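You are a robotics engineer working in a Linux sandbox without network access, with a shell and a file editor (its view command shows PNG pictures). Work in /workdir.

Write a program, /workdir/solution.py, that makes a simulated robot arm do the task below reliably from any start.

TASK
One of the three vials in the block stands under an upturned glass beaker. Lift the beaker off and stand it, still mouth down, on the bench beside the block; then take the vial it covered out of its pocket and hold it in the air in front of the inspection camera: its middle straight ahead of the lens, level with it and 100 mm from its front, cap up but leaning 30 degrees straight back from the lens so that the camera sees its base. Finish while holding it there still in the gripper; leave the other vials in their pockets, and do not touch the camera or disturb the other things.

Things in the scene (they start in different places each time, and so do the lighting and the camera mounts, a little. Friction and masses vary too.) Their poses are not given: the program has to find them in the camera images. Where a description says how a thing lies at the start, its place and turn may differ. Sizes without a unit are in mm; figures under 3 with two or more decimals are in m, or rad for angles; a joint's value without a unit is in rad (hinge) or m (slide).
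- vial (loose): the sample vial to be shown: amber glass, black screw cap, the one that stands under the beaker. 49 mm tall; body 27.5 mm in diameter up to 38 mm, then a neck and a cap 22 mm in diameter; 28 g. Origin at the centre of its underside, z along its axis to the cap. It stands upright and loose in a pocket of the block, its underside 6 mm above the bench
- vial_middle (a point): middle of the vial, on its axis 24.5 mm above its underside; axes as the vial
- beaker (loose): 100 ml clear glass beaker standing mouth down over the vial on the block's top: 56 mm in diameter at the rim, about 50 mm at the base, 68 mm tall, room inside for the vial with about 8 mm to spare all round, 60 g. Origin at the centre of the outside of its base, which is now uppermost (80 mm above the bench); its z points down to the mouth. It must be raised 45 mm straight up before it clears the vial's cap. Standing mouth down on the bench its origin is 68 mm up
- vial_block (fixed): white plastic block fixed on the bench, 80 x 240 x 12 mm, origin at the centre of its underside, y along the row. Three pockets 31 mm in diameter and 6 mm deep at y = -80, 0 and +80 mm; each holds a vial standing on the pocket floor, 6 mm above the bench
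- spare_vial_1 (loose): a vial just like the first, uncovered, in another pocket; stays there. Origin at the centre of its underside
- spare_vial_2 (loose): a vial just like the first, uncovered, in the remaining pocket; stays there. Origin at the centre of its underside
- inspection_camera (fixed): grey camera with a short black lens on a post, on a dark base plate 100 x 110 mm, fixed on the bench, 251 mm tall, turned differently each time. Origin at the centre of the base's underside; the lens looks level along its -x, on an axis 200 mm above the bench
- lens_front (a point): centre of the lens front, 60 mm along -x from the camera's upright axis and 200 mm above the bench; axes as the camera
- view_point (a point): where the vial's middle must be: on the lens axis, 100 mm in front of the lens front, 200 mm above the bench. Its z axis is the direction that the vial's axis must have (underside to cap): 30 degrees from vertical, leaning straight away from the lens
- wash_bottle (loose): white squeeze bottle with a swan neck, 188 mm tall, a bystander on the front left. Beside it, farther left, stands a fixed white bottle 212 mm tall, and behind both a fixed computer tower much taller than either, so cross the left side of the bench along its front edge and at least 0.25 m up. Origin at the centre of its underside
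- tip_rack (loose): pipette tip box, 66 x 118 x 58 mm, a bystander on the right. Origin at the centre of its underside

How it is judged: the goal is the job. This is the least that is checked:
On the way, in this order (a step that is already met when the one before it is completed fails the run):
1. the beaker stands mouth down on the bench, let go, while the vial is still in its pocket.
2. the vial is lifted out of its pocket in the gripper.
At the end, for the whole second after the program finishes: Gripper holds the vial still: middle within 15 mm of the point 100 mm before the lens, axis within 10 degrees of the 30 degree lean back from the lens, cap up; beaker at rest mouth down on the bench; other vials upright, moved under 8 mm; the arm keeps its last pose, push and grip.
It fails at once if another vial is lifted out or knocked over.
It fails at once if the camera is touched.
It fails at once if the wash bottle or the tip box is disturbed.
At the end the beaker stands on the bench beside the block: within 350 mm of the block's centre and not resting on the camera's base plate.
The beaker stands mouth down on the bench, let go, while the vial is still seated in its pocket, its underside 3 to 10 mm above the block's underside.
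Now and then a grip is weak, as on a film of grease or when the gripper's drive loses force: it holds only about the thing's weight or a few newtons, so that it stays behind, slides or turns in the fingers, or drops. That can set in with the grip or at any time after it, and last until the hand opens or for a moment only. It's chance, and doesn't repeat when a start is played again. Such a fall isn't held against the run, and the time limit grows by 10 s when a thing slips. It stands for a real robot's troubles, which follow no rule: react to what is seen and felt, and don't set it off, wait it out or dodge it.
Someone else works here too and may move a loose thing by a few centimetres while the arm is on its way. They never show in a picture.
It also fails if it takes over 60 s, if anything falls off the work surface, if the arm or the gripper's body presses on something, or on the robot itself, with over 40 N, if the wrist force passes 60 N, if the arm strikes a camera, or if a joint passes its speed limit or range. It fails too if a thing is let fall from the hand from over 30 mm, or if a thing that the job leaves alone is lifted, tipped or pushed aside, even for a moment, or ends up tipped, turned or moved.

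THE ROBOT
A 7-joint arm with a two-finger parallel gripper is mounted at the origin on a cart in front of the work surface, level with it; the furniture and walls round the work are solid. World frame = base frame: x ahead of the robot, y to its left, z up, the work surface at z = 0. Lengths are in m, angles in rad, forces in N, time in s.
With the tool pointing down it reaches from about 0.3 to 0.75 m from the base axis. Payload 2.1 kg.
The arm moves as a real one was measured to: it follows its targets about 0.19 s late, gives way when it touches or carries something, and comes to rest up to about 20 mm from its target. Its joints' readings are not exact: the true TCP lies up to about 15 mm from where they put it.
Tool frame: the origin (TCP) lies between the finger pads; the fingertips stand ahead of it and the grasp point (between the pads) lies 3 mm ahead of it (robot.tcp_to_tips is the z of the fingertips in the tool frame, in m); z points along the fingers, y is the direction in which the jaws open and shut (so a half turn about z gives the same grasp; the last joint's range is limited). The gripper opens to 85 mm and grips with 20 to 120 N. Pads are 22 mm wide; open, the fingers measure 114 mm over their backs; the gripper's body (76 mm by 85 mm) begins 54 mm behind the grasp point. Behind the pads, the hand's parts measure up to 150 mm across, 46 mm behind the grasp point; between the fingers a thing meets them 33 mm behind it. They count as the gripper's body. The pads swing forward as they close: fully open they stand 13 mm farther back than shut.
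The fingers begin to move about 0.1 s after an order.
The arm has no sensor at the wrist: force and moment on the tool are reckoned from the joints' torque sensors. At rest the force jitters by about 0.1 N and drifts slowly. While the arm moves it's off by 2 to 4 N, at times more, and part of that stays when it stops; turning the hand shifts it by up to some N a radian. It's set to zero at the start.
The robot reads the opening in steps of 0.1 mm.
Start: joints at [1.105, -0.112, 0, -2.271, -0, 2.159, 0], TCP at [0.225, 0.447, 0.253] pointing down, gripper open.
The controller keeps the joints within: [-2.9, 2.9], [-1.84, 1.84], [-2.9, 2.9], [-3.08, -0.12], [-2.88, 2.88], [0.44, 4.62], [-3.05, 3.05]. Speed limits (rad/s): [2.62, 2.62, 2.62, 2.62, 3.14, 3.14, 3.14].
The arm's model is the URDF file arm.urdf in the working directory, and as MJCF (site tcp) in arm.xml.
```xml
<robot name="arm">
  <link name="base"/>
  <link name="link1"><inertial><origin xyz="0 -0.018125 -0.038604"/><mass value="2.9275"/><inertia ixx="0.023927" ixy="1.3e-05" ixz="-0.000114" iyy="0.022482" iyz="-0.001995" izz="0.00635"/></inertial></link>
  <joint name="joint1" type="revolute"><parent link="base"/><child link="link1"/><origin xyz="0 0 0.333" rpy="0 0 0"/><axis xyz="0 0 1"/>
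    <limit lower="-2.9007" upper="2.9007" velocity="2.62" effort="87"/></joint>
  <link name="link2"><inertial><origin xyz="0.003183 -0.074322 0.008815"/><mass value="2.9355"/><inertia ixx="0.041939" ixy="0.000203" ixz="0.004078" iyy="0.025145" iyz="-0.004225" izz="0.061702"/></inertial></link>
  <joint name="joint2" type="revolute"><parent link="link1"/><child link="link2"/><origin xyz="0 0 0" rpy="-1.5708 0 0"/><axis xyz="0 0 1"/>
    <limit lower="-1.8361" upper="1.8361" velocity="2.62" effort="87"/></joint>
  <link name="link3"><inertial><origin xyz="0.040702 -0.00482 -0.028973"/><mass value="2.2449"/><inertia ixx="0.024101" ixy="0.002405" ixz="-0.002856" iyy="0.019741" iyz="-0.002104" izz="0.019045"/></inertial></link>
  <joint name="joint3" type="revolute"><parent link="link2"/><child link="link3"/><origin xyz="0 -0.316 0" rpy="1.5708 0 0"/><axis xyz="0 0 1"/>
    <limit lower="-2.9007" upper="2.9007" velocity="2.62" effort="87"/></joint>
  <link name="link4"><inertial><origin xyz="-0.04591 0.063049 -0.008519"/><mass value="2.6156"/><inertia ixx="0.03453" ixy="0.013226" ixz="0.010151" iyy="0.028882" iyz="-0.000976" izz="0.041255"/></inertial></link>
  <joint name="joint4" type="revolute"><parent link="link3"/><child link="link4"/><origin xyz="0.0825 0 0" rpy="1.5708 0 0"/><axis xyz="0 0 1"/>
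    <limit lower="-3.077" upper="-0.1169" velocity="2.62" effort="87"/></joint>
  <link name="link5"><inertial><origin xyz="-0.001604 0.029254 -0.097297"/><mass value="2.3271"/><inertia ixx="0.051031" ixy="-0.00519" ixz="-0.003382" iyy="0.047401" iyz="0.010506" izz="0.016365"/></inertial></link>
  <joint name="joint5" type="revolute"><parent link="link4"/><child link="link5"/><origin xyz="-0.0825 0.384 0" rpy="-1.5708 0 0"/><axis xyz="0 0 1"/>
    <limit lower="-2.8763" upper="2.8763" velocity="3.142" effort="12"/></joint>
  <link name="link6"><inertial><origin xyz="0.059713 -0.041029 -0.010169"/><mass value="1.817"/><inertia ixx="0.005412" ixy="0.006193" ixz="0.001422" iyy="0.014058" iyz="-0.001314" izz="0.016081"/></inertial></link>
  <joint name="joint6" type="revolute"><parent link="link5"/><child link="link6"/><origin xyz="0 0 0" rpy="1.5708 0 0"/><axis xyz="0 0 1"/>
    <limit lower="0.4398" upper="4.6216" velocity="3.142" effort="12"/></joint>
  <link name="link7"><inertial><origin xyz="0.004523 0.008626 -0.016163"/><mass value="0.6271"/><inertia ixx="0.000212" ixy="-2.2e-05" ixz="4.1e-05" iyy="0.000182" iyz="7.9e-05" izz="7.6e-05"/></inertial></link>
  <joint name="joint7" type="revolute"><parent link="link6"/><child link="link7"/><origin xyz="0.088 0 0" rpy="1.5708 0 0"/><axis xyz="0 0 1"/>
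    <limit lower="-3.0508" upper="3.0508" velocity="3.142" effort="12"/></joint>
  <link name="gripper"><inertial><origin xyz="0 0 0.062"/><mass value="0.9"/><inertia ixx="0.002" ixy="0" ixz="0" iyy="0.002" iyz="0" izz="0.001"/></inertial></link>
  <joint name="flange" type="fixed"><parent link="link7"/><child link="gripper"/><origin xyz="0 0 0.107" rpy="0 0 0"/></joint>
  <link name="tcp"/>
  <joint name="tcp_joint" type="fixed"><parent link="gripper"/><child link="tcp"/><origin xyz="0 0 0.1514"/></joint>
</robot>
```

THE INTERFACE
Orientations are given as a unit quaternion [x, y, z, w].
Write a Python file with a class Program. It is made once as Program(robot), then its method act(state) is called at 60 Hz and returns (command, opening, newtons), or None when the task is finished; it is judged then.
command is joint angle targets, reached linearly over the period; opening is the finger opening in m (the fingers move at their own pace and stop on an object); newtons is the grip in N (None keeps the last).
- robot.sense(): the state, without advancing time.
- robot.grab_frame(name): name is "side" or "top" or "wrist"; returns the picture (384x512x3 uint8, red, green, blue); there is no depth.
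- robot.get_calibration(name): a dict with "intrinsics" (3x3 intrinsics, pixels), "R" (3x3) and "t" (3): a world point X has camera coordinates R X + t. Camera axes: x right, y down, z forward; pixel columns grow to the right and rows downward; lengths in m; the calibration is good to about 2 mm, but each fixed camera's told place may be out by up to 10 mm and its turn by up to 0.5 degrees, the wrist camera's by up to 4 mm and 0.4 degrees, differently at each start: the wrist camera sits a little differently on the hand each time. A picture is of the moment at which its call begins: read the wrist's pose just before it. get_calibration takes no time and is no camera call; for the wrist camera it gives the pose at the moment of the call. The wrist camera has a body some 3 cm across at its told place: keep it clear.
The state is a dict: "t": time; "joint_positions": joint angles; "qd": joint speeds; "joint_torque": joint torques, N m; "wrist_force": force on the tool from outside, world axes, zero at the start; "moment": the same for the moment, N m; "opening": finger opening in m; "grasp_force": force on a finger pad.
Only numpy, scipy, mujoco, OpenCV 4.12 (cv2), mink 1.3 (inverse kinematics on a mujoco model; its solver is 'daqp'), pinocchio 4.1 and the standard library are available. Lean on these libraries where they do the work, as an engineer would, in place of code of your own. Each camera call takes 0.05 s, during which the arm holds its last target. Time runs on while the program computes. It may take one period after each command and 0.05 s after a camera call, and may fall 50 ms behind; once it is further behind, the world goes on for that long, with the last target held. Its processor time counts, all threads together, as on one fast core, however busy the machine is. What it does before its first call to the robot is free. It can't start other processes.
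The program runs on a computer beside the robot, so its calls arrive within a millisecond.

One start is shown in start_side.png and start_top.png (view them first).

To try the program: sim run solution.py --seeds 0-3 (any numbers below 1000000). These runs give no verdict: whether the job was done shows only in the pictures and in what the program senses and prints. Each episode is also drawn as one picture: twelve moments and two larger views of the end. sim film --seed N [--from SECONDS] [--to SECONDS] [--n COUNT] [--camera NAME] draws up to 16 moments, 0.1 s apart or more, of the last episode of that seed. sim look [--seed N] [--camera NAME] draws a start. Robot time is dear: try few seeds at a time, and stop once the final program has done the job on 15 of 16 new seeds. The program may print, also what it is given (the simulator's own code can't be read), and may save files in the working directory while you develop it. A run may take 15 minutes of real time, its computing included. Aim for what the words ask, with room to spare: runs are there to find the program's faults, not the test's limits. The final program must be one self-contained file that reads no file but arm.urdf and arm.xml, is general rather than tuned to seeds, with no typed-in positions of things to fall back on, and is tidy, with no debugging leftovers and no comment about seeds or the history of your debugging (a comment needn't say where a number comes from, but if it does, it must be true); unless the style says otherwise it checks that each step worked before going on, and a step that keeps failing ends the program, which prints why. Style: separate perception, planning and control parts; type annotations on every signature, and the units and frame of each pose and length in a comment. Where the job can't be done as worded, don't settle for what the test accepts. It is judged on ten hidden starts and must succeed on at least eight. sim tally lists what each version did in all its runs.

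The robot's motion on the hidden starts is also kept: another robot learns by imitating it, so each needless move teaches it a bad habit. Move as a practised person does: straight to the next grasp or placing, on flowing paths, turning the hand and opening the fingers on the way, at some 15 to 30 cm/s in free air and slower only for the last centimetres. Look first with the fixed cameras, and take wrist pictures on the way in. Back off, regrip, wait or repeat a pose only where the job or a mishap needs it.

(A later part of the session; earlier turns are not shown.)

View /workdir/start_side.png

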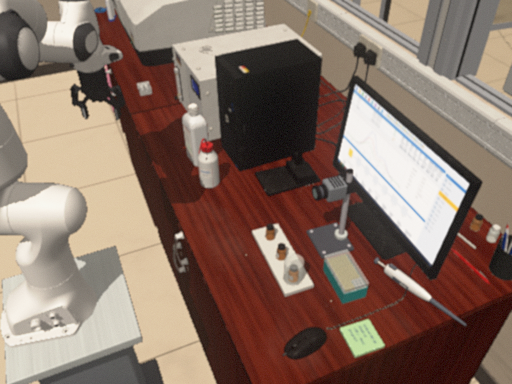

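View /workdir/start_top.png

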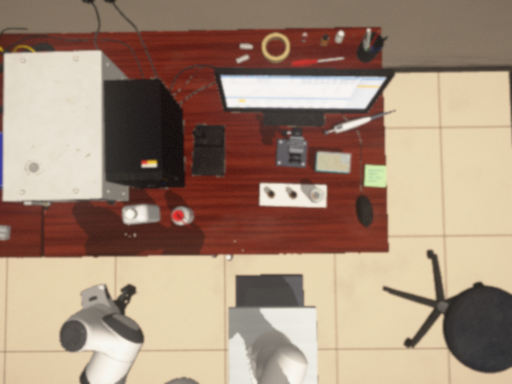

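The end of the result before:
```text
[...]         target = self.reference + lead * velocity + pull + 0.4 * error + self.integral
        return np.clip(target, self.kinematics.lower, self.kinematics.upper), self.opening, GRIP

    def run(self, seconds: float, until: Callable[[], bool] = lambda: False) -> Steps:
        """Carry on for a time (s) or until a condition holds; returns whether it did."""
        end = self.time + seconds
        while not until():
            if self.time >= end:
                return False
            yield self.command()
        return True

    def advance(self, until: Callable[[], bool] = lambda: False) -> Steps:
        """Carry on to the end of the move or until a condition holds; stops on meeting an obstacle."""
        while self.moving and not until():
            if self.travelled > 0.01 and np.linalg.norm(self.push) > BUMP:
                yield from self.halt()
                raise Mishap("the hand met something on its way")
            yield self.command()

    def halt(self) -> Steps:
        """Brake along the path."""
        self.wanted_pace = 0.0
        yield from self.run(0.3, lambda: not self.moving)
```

```bash
cd /workdir; PYTHONPATH=dev python - <<'E'
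from ed import sub
sub('src/b_see.py',("(half + 0.022, tip - 0.035), (0.08, -0.05),","(half + 0.022, tip - 0.035),\n                   (0.08, -0.05),"),
("    white = view.visible * np.where((redness(view.image) < 0) & (view.image[..., 1] > 60), np.float32(1), np.float32(-1))","    white = np.where((redness(view.image) < 0) & (view.image[..., 1] > 60), view.visible, -view.visible)"),
("np.array([[x, y, VIAL.height] for x in np.linspace(-0.006, 0.006, 5) for y in np.linspace(-0.006, 0.006, 5)])","grid(np.linspace(-0.006, 0.006, 5), np.linspace(-0.006, 0.006, 5), [VIAL.height])"))
sub('src/d_plan.py',("> 0.16 or distance","> 0.16\n                                or distance"),
("    def bench_height(self) -> float:\n",'    def bench_height(self) -> float:\n        """World z (m) of the bench as the joint readings have it."""\n'))
sub('src/e_ctl.py',("CAMERA_TIME = 0.05","PROPORTIONAL_GAIN = 0.4\nINTEGRAL_GAIN = 3.0  # 1/s\nEASING = 6.5  # 1/s: how quickly an amended goal is blended in\nCAMERA_TIME = 0.05"),
("PERIOD * (42.0 * missing - 11.0 * self.amendment_rate)","PERIOD * EASING * (EASING * missing - 1.7 * self.amendment_rate)"),("+ 3.0 * dt","+ INTEGRAL_GAIN * dt"),("0.4 * error","PROPORTIONAL_GAIN * error"),
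("trajectory: Trajectory) -> None:\n",'trajectory: Trajectory) -> None:\n        """Begin a move; the table holds its joint angles, speeds and accelerations (rad, s)."""\n'))
sub('src/f_task.py',("a placing, and straight up after letting go","a placing"),
("                arm.wanted_pace = 0.5\n","                arm.wanted_pace = 0.5 if arm.remaining < 2 * SHAFT else 1.0\n"),
("before, was_moving = arm.tool, arm.moving","before = arm.tool"),("if was_moving and deadline","if deadline"),("apply(VIEW_POINT)) < 0.015","apply(VIEW_POINT)) < 0.02"),
("< 0.0007:\n","< 0.0007:\n                    print(f\"Done: the vial is held {1000 * distance(vial.middle, goal.middle):.0f} mm from its aim\")\n"),
("    def touched_down(self) -> bool:\n",'    def touched_down(self) -> bool:\n        """Whether something pushes the hand up near the end of its move."""\n'),
("    def feels_firm(self) -> bool:\n",'    def feels_firm(self) -> bool:\n        """Whether the pads still press hard, at the opening at which they gripped."""\n'))
sub('src/c_things.py',("    def told(self, name: str) -> View:\n",'    def told(self, name: str) -> View:\n        """A camera\'s view from its told place."""\n'),("    pivot = np.array([0.0, 0.0, 0.008])\n","    pivot = np.array([0.0, 0.0, 0.008])  # m, tool frame; the parameters are a slide (m) and a turn (rad) about it\n"))
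E
cat src/*.py > solution.py
cat > dev/t10.py <<'E'
from t2 import *
for s in range(1,29):
    log,fr=load(s);top,side=make_view(*fr[1][2:]),make_view(*fr[2][2:]);b=find_block(top);x=sight_block(side,b,1e-5)
    caps=sample(top.image,top.project(b.apply(POCKET_FLOORS[:,None]+grid(np.linspace(-.006,.006,5),np.linspace(-.006,.006,5),[.049]))))[...,1].min(1)
    print(s,x is not None,np.sort(caps).round(),end=' | ')
E
python dev/t10.py; echo; sim run solution.py --seeds 100-107 | sed 's/(forces.*limit)//'
cat > dev/films.py <<'E'
import sys,glob,os,cv2
from plot import sheet
o=[]
for s in sys.argv[1:]:
    im=cv2.imread(max(glob.glob(f'pics/film_*_{s}.png'),key=os.path.getmtime))[:,:,::-1]
    o+=[cv2.putText(im[675:1125,50:550].copy(),s,(5,45),0,.9,(0,255,0),2),cv2.resize(im[500:662,990:1170],(500,450),interpolation=2)]
sheet(o,'pics/w.png',4)
E
python dev/films.py $(seq 100 107)
```

View /workdir/pics/w.png

```text
1 True [ 49.  50. 149.] | 2 True [ 48.  49. 142.] | 3 True [ 52.  54. 158.] | 4 True [ 59.  61. 140.] | 5 True [ 57.  59. 137.] | 6 True [ 61.  62. 122.] | 7 True [ 47.  48. 122.] | 8 True [ 59.  59. 139.] | 9 True [ 54.  54. 134.] | 10 True [ 63.  67. 151.] | 11 True [ 47.  49. 147.] | 12 True [ 51.  55. 140.] | 13 True [ 66.  70. 148.] | 14 True [ 49.  49. 144.] | 15 True [ 68.  72. 139.] | 16 True [ 57.  60. 139.] | 17 True [ 58.  59. 128.] | 18 True [ 47.  51. 150.] | 19 True [ 63.  65. 140.] | 20 True [ 46.  48. 129.] | 21 True [ 66.  67. 140.] | 22 True [ 60.  61. 138.] | 23 True [ 43.  44. 130.] | 24 True [ 68.  70. 121.] | 25 True [ 66.  67. 146.] | 26 True [ 61.  63. 140.] | 27 True [ 46.  48. 129.] | 28 True [ 53.  55. 140.] | 
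seed 100: ran (13.57 s, 0.08 s of it while the program computed)
  peaks : {'wrist_N': 6.72, 'joint_speed': 0.36}
  printed:
    Done: the vial is held 3 mm from its aim
seed 101: ran (14.17 s)
  peaks : {'wrist_N': 6.03, 'joint_speed': 0.42}
  printed:
    Done: the vial is held 1 mm from its aim
seed 102: ran (13.61 s, 0.17 s of it while the program computed)
  peaks : {'wrist_N': 6.4, 'joint_speed': 0.39}
  printed:
    Done: the vial is held 2 mm from its aim
seed 103: ran (13.54 s, 0.06 s of it while the program computed)
  peaks : {'wrist_N': 6.19, 'joint_speed': 0.4}
  printed:
    Done: the vial is held 1 mm from its aim
seed 104: ran (13.97 s, 0.12 s of it while the program computed)
  peaks : {'wrist_N': 6.13, 'joint_speed': 0.39}
  printed:
    Done: the vial is held 2 mm from its aim
seed 105: ran (13.5 s, 0.12 s of it while the program computed)
  peaks : {'wrist_N': 13.86, 'joint_speed': 0.39}
  printed:
    Done: the vial is held 2 mm from its aim
seed 106: ran (13.98 s, 0.15 s of it while the program computed)
  peaks : {'wrist_N': 5.66, 'joint_speed': 0.41}
  printed:
    Done: the vial is held 2 mm from its aim
seed 107: ran (13.67 s, 0.08 s of it while the program computed)
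  peaks : {'wrist_N': 4.81, 'joint_speed': 0.41}
  printed:
    Done: the vial is held 3 mm from its aim
seed 100 drawn, picture: /workdir/pics/film_60_100.png
seed 101 drawn, picture: /workdir/pics/film_60_101.png
seed 102 drawn, picture: /workdir/pics/film_60_102.png
seed 103 drawn, picture: /workdir/pics/film_60_103.png
seed 104 drawn, picture: /workdir/pics/film_60_104.png
seed 105 drawn, picture: /workdir/pics/film_60_105.png
seed 106 drawn, picture: /workdir/pics/film_60_106.png
seed 107 drawn, picture: /workdir/pics/film_60_107.png
8 run
```

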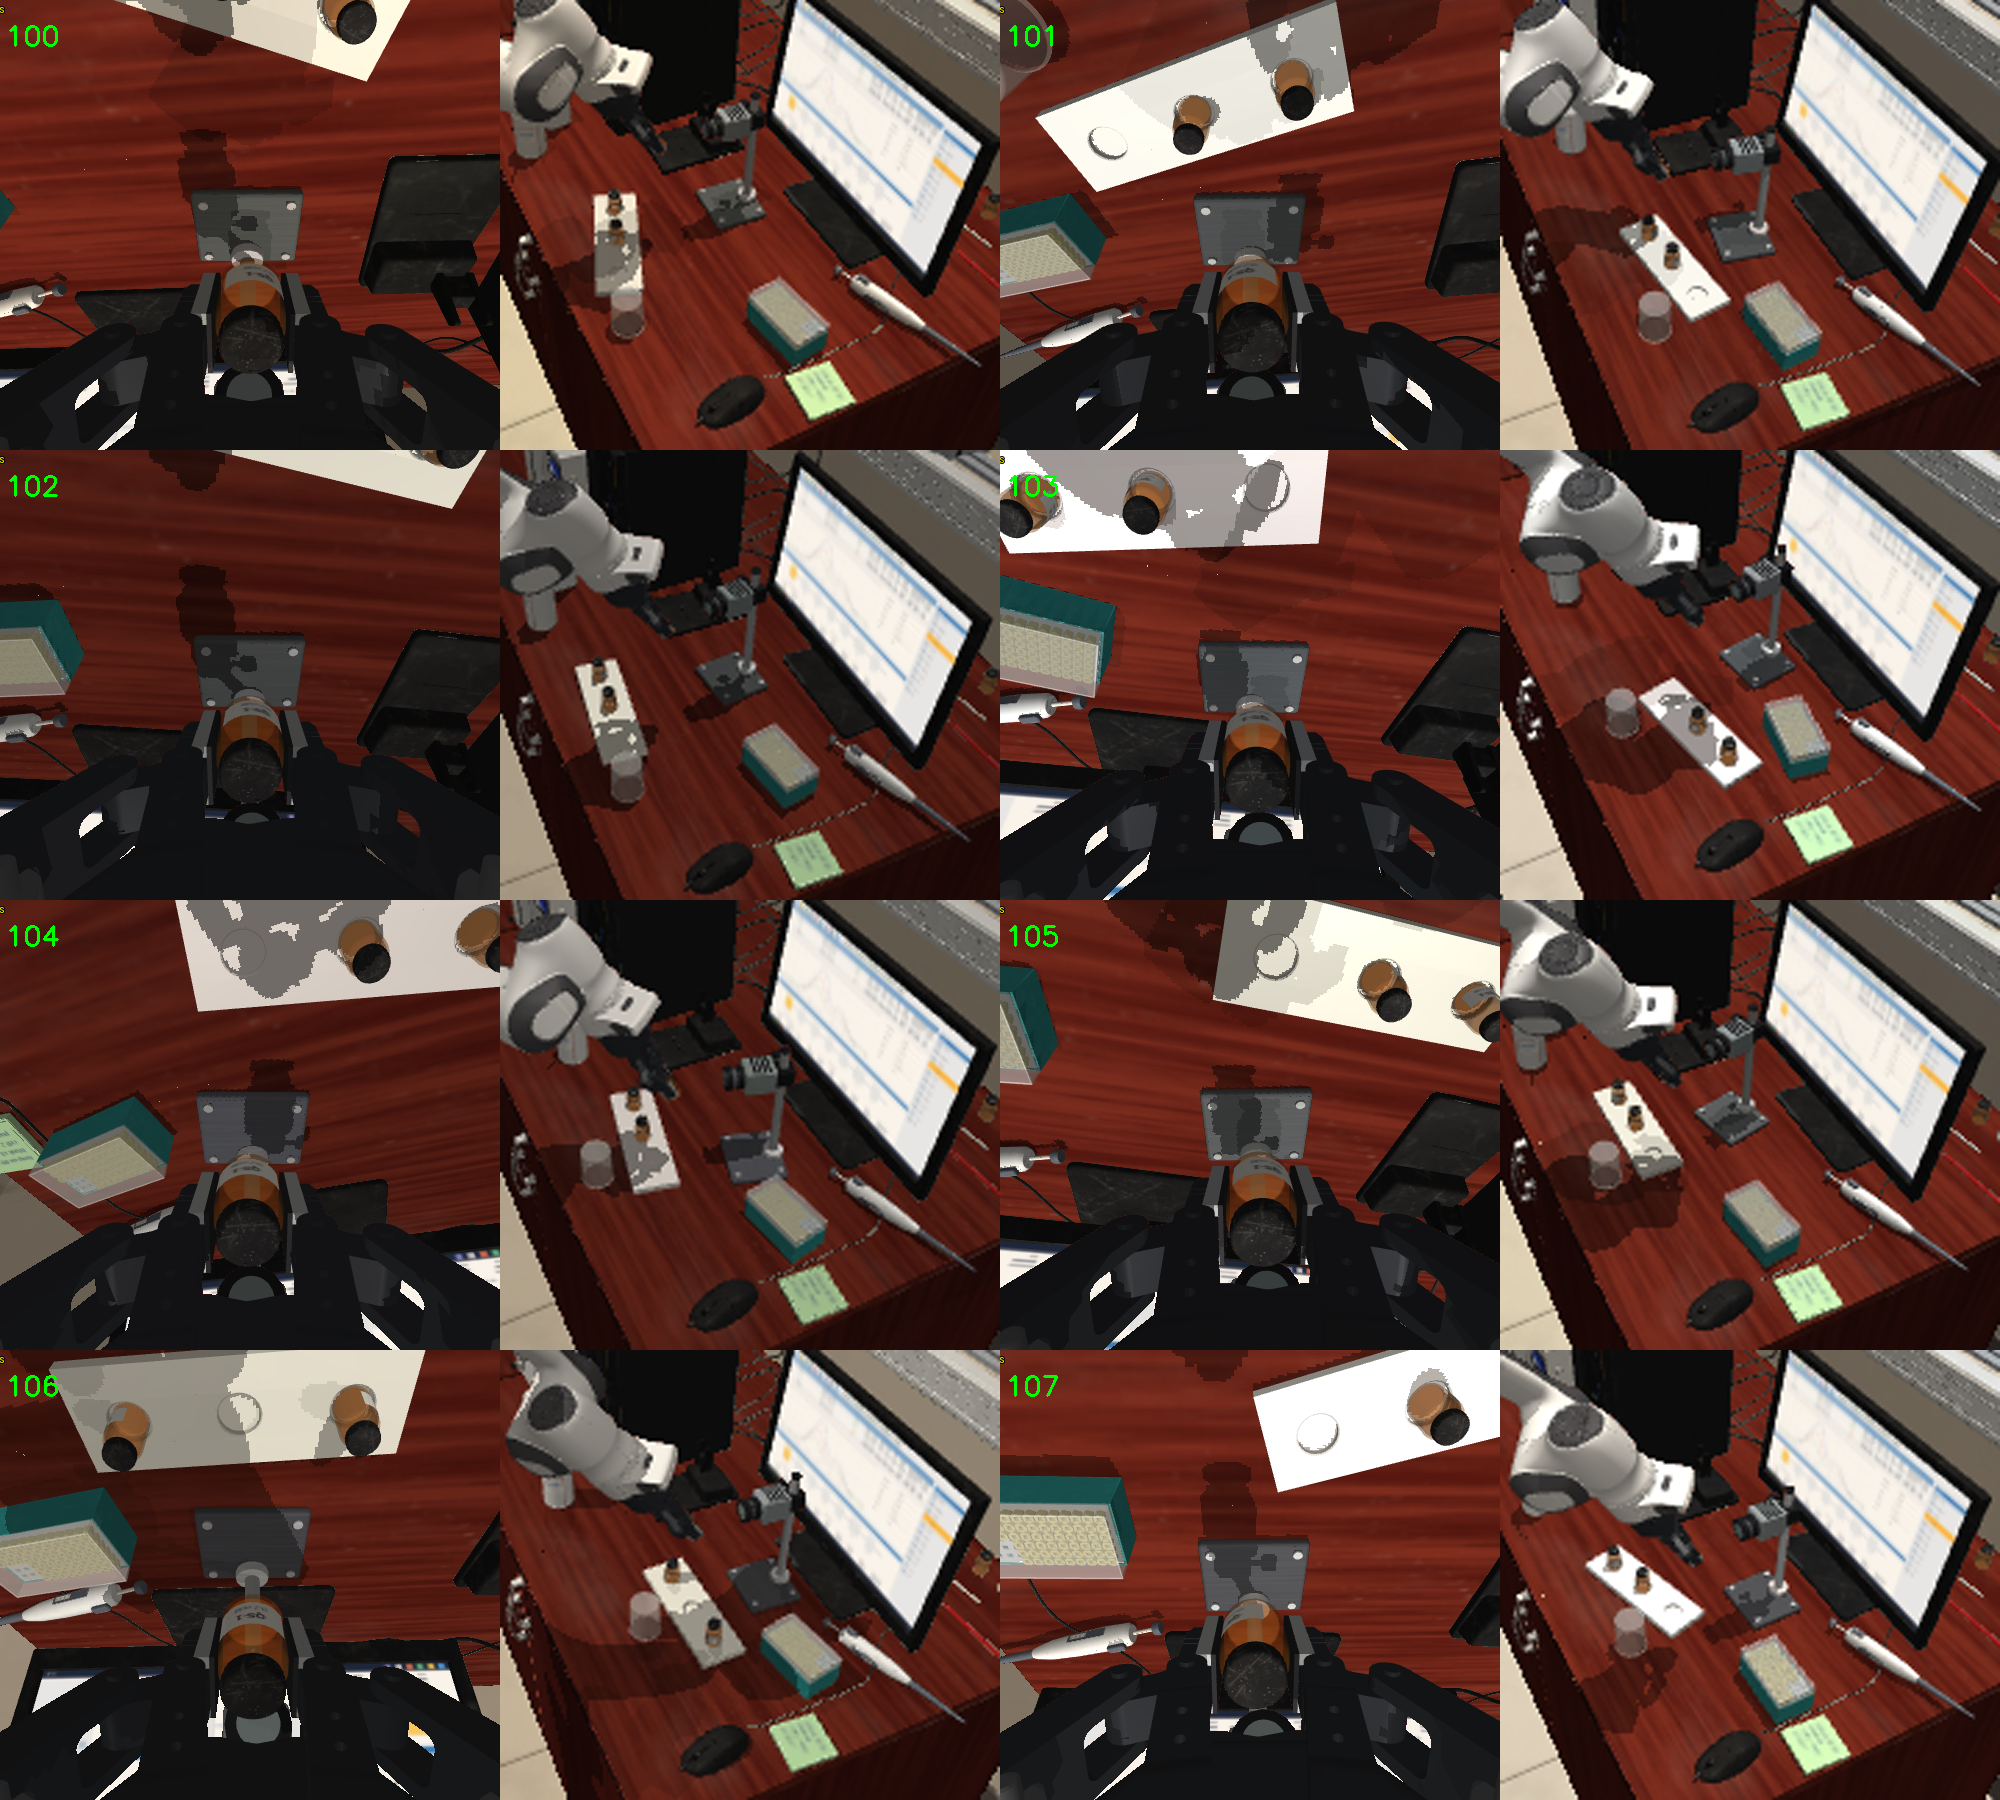

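```bash
cd /workdir; sim run solution.py --seeds 108-115 | sed 's/(forces.*limit)//' | grep -v 'printed\|drawn'; python dev/films.py $(seq 108 115); sim tally; python - <<'E'
import ast,re
s=open('solution.py').read();t=ast.parse(s)
for n in ast.walk(t):
    if isinstance(n,ast.FunctionDef):
        if n.returns is None or any(a.annotation is None and a.arg!='self' for a in n.args.args): print('unannotated',n.name)
        if len(re.findall(r'\b'+n.name+r'\b',s))<2: print('unused',n.name)
for n in set(re.findall(r'(?m)^([A-Z_]+) =',s))|{a.asname or a.name for x in t.body if isinstance(x,(ast.Import,ast.ImportFrom)) for a in x.names}:
    if len(re.findall(r'\b'+n+r'\b',s))<2: print('unused',n)
print(re.findall(r'.*(?:seed|pickle|open\().*',s))
E
```

View /workdir/pics/w.png

```text
seed 108: ran (13.67 s, 0.1 s of it while the program computed)
  peaks : {'wrist_N': 6.34, 'joint_speed': 0.39}
    Done: the vial is held 1 mm from its aim
seed 109: ran (13.78 s, 0.12 s of it while the program computed)
  peaks : {'wrist_N': 6.19, 'joint_speed': 0.41}
    Done: the vial is held 1 mm from its aim
seed 110: ran (13.26 s, 0.11 s of it while the program computed)
  peaks : {'wrist_N': 5.61, 'joint_speed': 0.4}
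    Done: the vial is held 2 mm from its aim
seed 111: ran (13.65 s, 0.12 s of it while the program computed)
  peaks : {'wrist_N': 5.26, 'joint_speed': 0.41}
    Done: the vial is held 1 mm from its aim
seed 112: ran (13.11 s, 0.12 s of it while the program computed)
  peaks : {'wrist_N': 6.6, 'joint_speed': 0.39}
    Done: the vial is held 2 mm from its aim
seed 113: ran (13.52 s, 0.11 s of it while the program computed)
  peaks : {'wrist_N': 6.4, 'joint_speed': 0.39}
    Done: the vial is held 3 mm from its aim
seed 114: ran (13.66 s, 0.14 s of it while the program computed)
  peaks : {'wrist_N': 5.89, 'joint_speed': 0.41}
    Done: the vial is held 1 mm from its aim
seed 115: ran (13.77 s, 0.09 s of it while the program computed)
  peaks : {'wrist_N': 6.13, 'joint_speed': 0.41}
    Done: the vial is held 1 mm from its aim
8 run
versions 1-12: 41 runs
version 13, dev/recorded.py: 1 runs, on seeds 24; peak wrist force 6 N, highest fall 47 mm, largest shift of a thing to be left alone 0 mm
version 14, dev/recorded.py: 1 runs, on seeds 19; peak wrist force 7 N, highest fall 90 mm, largest shift of a thing to be left alone 0 mm
version 15, dev/recorded.py: 1 runs, on seeds 23; peak wrist force 7 N, highest fall 35 mm, largest shift of a thing to be left alone 0 mm
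version 16, dev/recorded.py: 1 runs, on seeds 24; peak wrist force 6 N, highest fall 51 mm, largest shift of a thing to be left alone 0 mm
version 17, dev/recorded.py: 1 runs, on seeds 25; peak wrist force 6 N, highest fall 0 mm, largest shift of a thing to be left alone 0 mm
version 18, dev/recorded.py: 1 runs, on seeds 26; peak wrist force 20 N, highest fall 0 mm, largest shift of a thing to be left alone 0 mm
version 19, dev/recorded.py: 1 runs, on seeds 27; peak wrist force 18 N, highest fall 0 mm, largest shift of a thing to be left alone 0 mm
version 20, dev/recorded.py: 1 runs, on seeds 19; peak wrist force 8 N, highest fall 102 mm, largest shift of a thing to be left alone 0 mm
version 21, dev/recorded.py: 1 runs, on seeds 24; peak wrist force 12 N, highest fall 46 mm, largest shift of a thing to be left alone 0 mm
version 22, dev/recorded.py: 1 runs, on seeds 28; peak wrist force 7 N, highest fall 37 mm, largest shift of a thing to be left alone 0 mm
version 23, dev/recorded.py: 1 runs, on seeds 3; peak wrist force 5 N, highest fall 0 mm, largest shift of a thing to be left alone 0 mm
version 24, solution.py as it stands: 16 runs, on seeds 100-115; peak wrist force 14 N, highest fall 0 mm, largest shift of a thing to be left alone 0 mm
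unused __matmul__
unused annotations
[]
```

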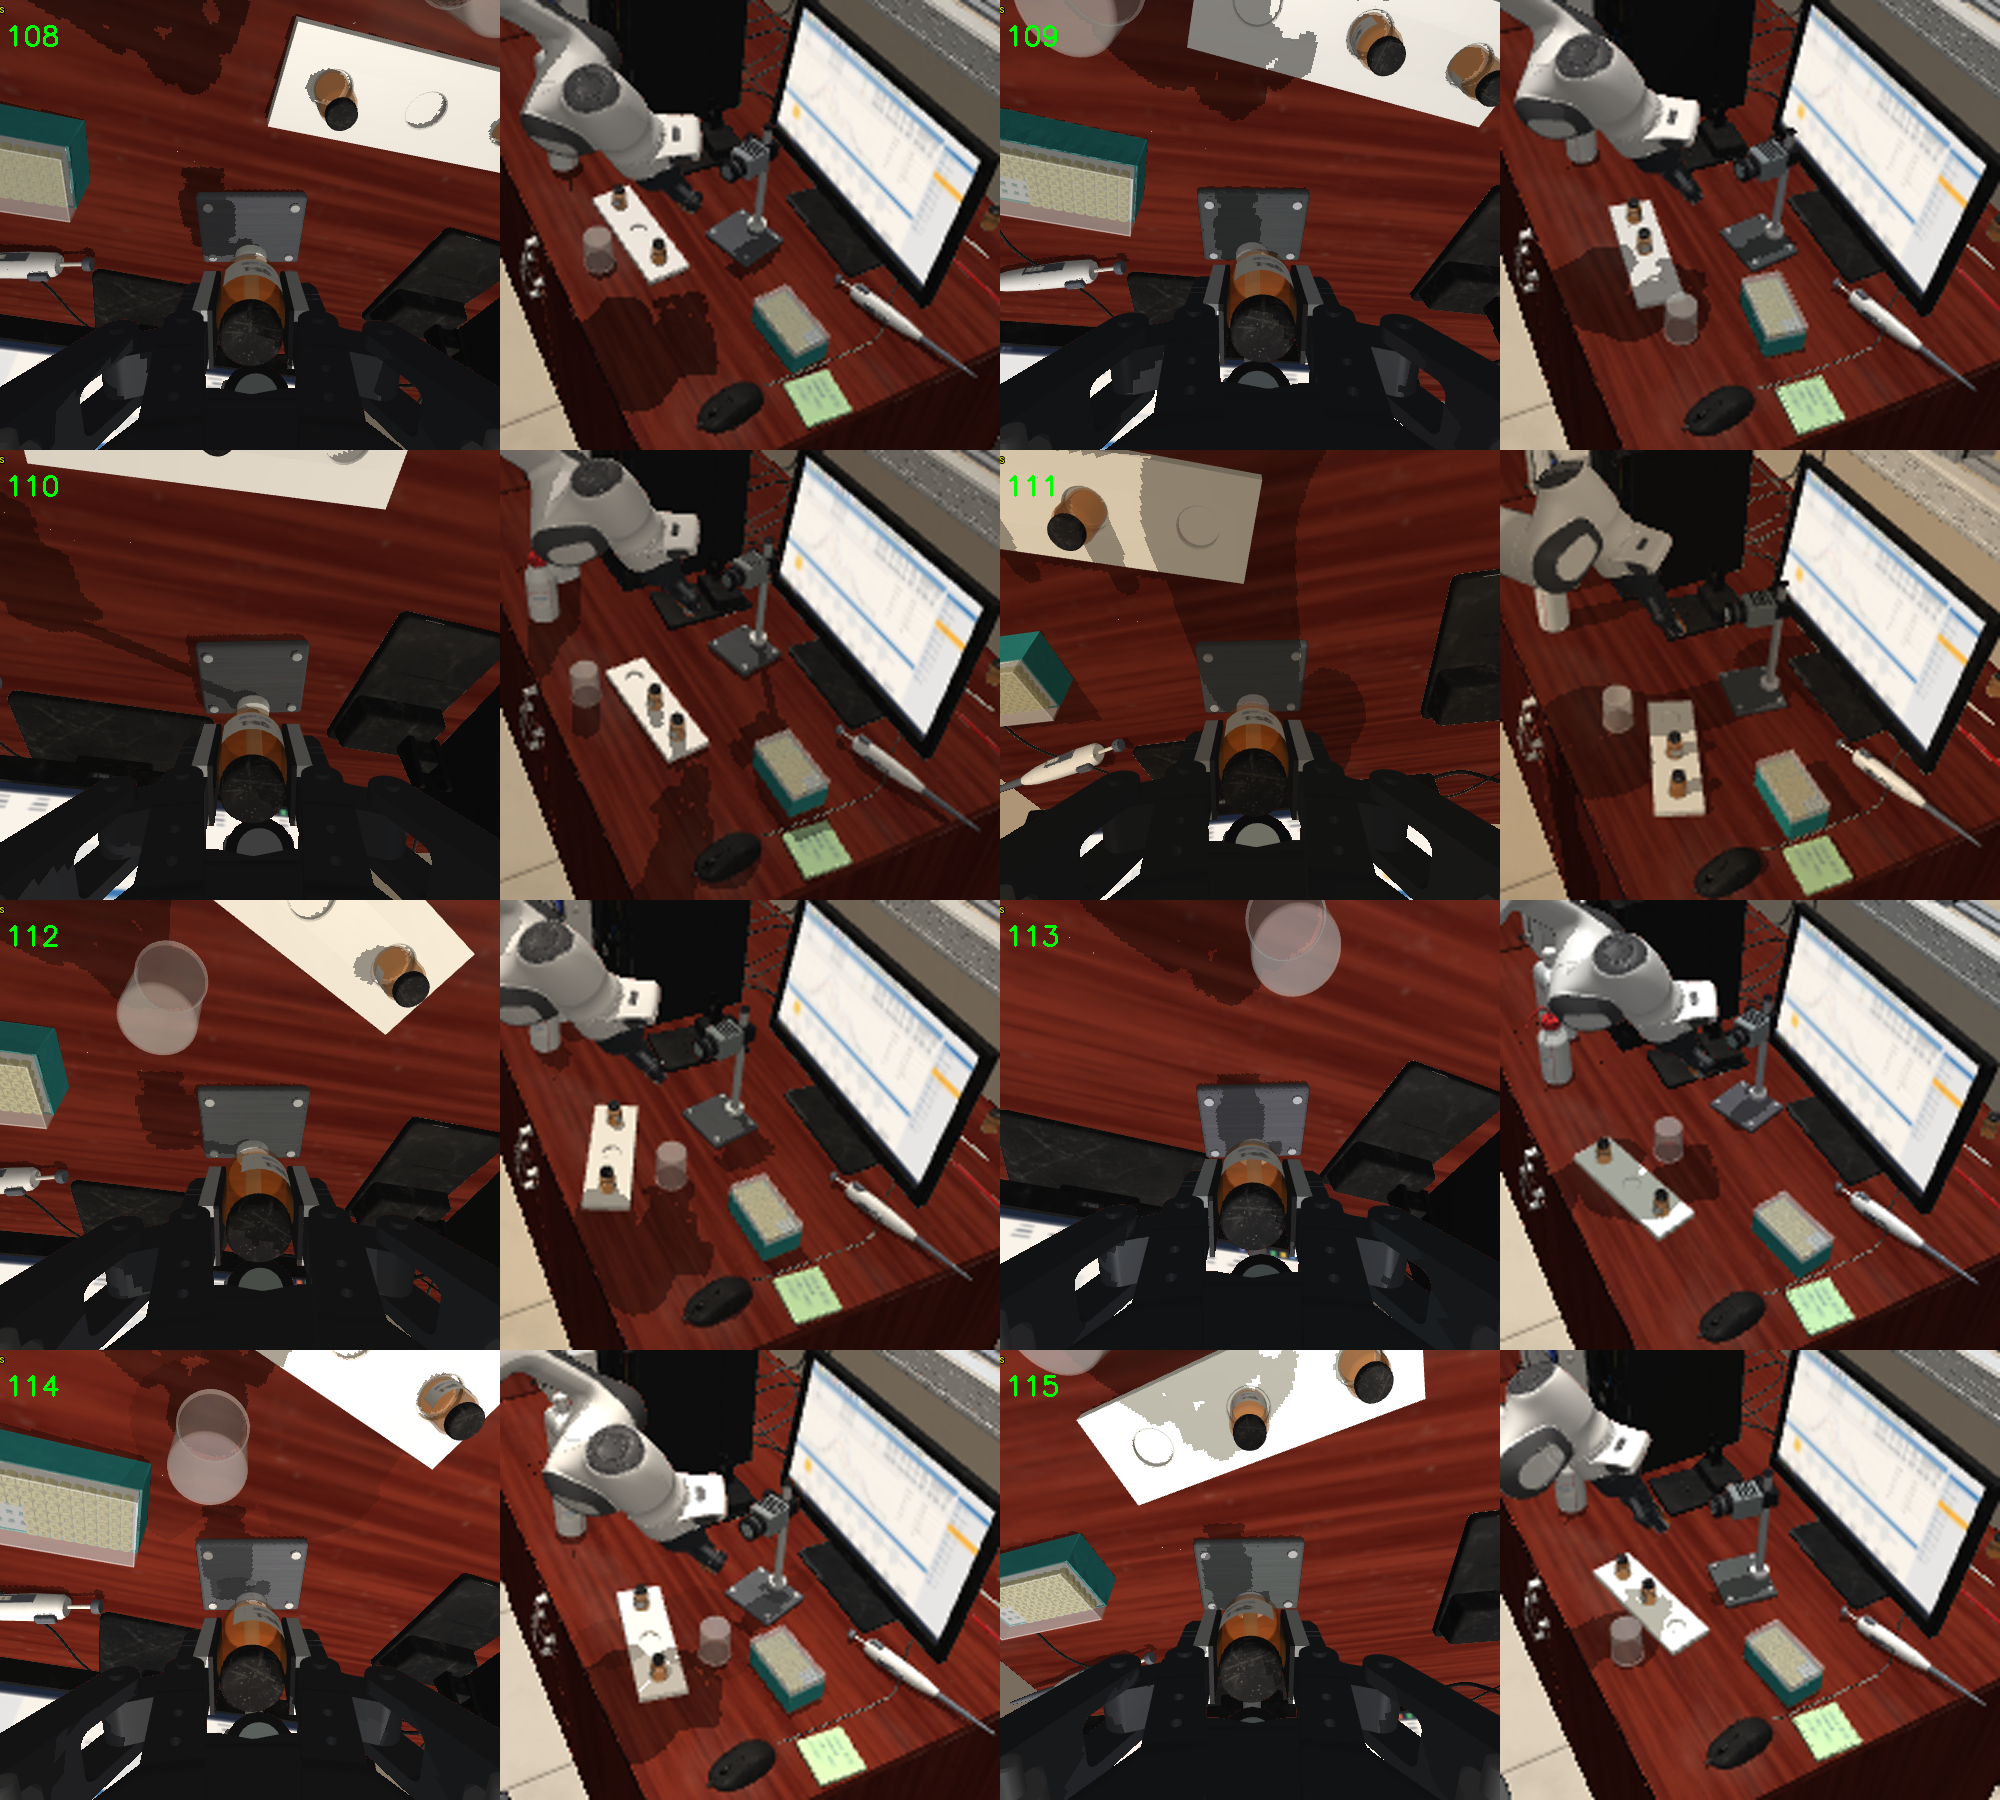

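```bash
cd /workdir; cat > dev/t11.py <<'E'
from t2 import *
import types
for s,t,th in((27,11.3,VIAL),(28,5.55,BEAKER),(1022,14.0,VIAL),(1019,13,VIAL),(2024,18.7,BEAKER)):
    log,fr=load(s);cur={f[0]:f for f in fr[:3]};rb=types.SimpleNamespace(get_calibration=lambda n:cur[n][2],grab_frame=lambda n:cur[n][3])
    J=Job(Cameras(rb),Arm(kin,dict(fr[0][1])));sc=J.scene
    for st,T,v in views(fr):
        if st['t']<4.2 and (b:=sight_block(v,sc.block,.01)): sc.anchor(b)
    if th is VIAL: sc.placements={VIAL:Placement(sc.seated_vials()[sc.covered],UP)}
    cur['wrist']=f=next(f for f in fr if f[0]=='wrist' and f[1]['t']>t);J.arm=Arm(kin,dict(f[1]));n=0
    for c in J.relocate(th): J.arm.state['t']+=PERIOD;n+=1
    at=sc.placements[th];print(s,th.name,n,'ticks',(at.middle-sc.seated_vials()[sc.covered])*1e3,at.axis)
E
python dev/t11.py; sim tally | tail -1
```

```text
27 vial 3 ticks [1.4 0.5 0. ] [0. 0. 1.]
28 beaker 3 ticks [-3.1  0.5 15.5] [0. 0. 1.]
1022 vial 3 ticks [-0.8  0.9  0. ] [0. 0. 1.]
1019 vial 22 ticks [100.9 -70.1 -17.2] [ 0.9 -0.4  0. ]
2024 beaker 23 ticks [-127.8   43.1   -3.5] [-1.   0.1 -0. ]
version 24, solution.py as it stands: 16 runs, on seeds 100-115; peak wrist force 14 N, highest fall 0 mm, largest shift of a thing to be left alone 0 mm
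```

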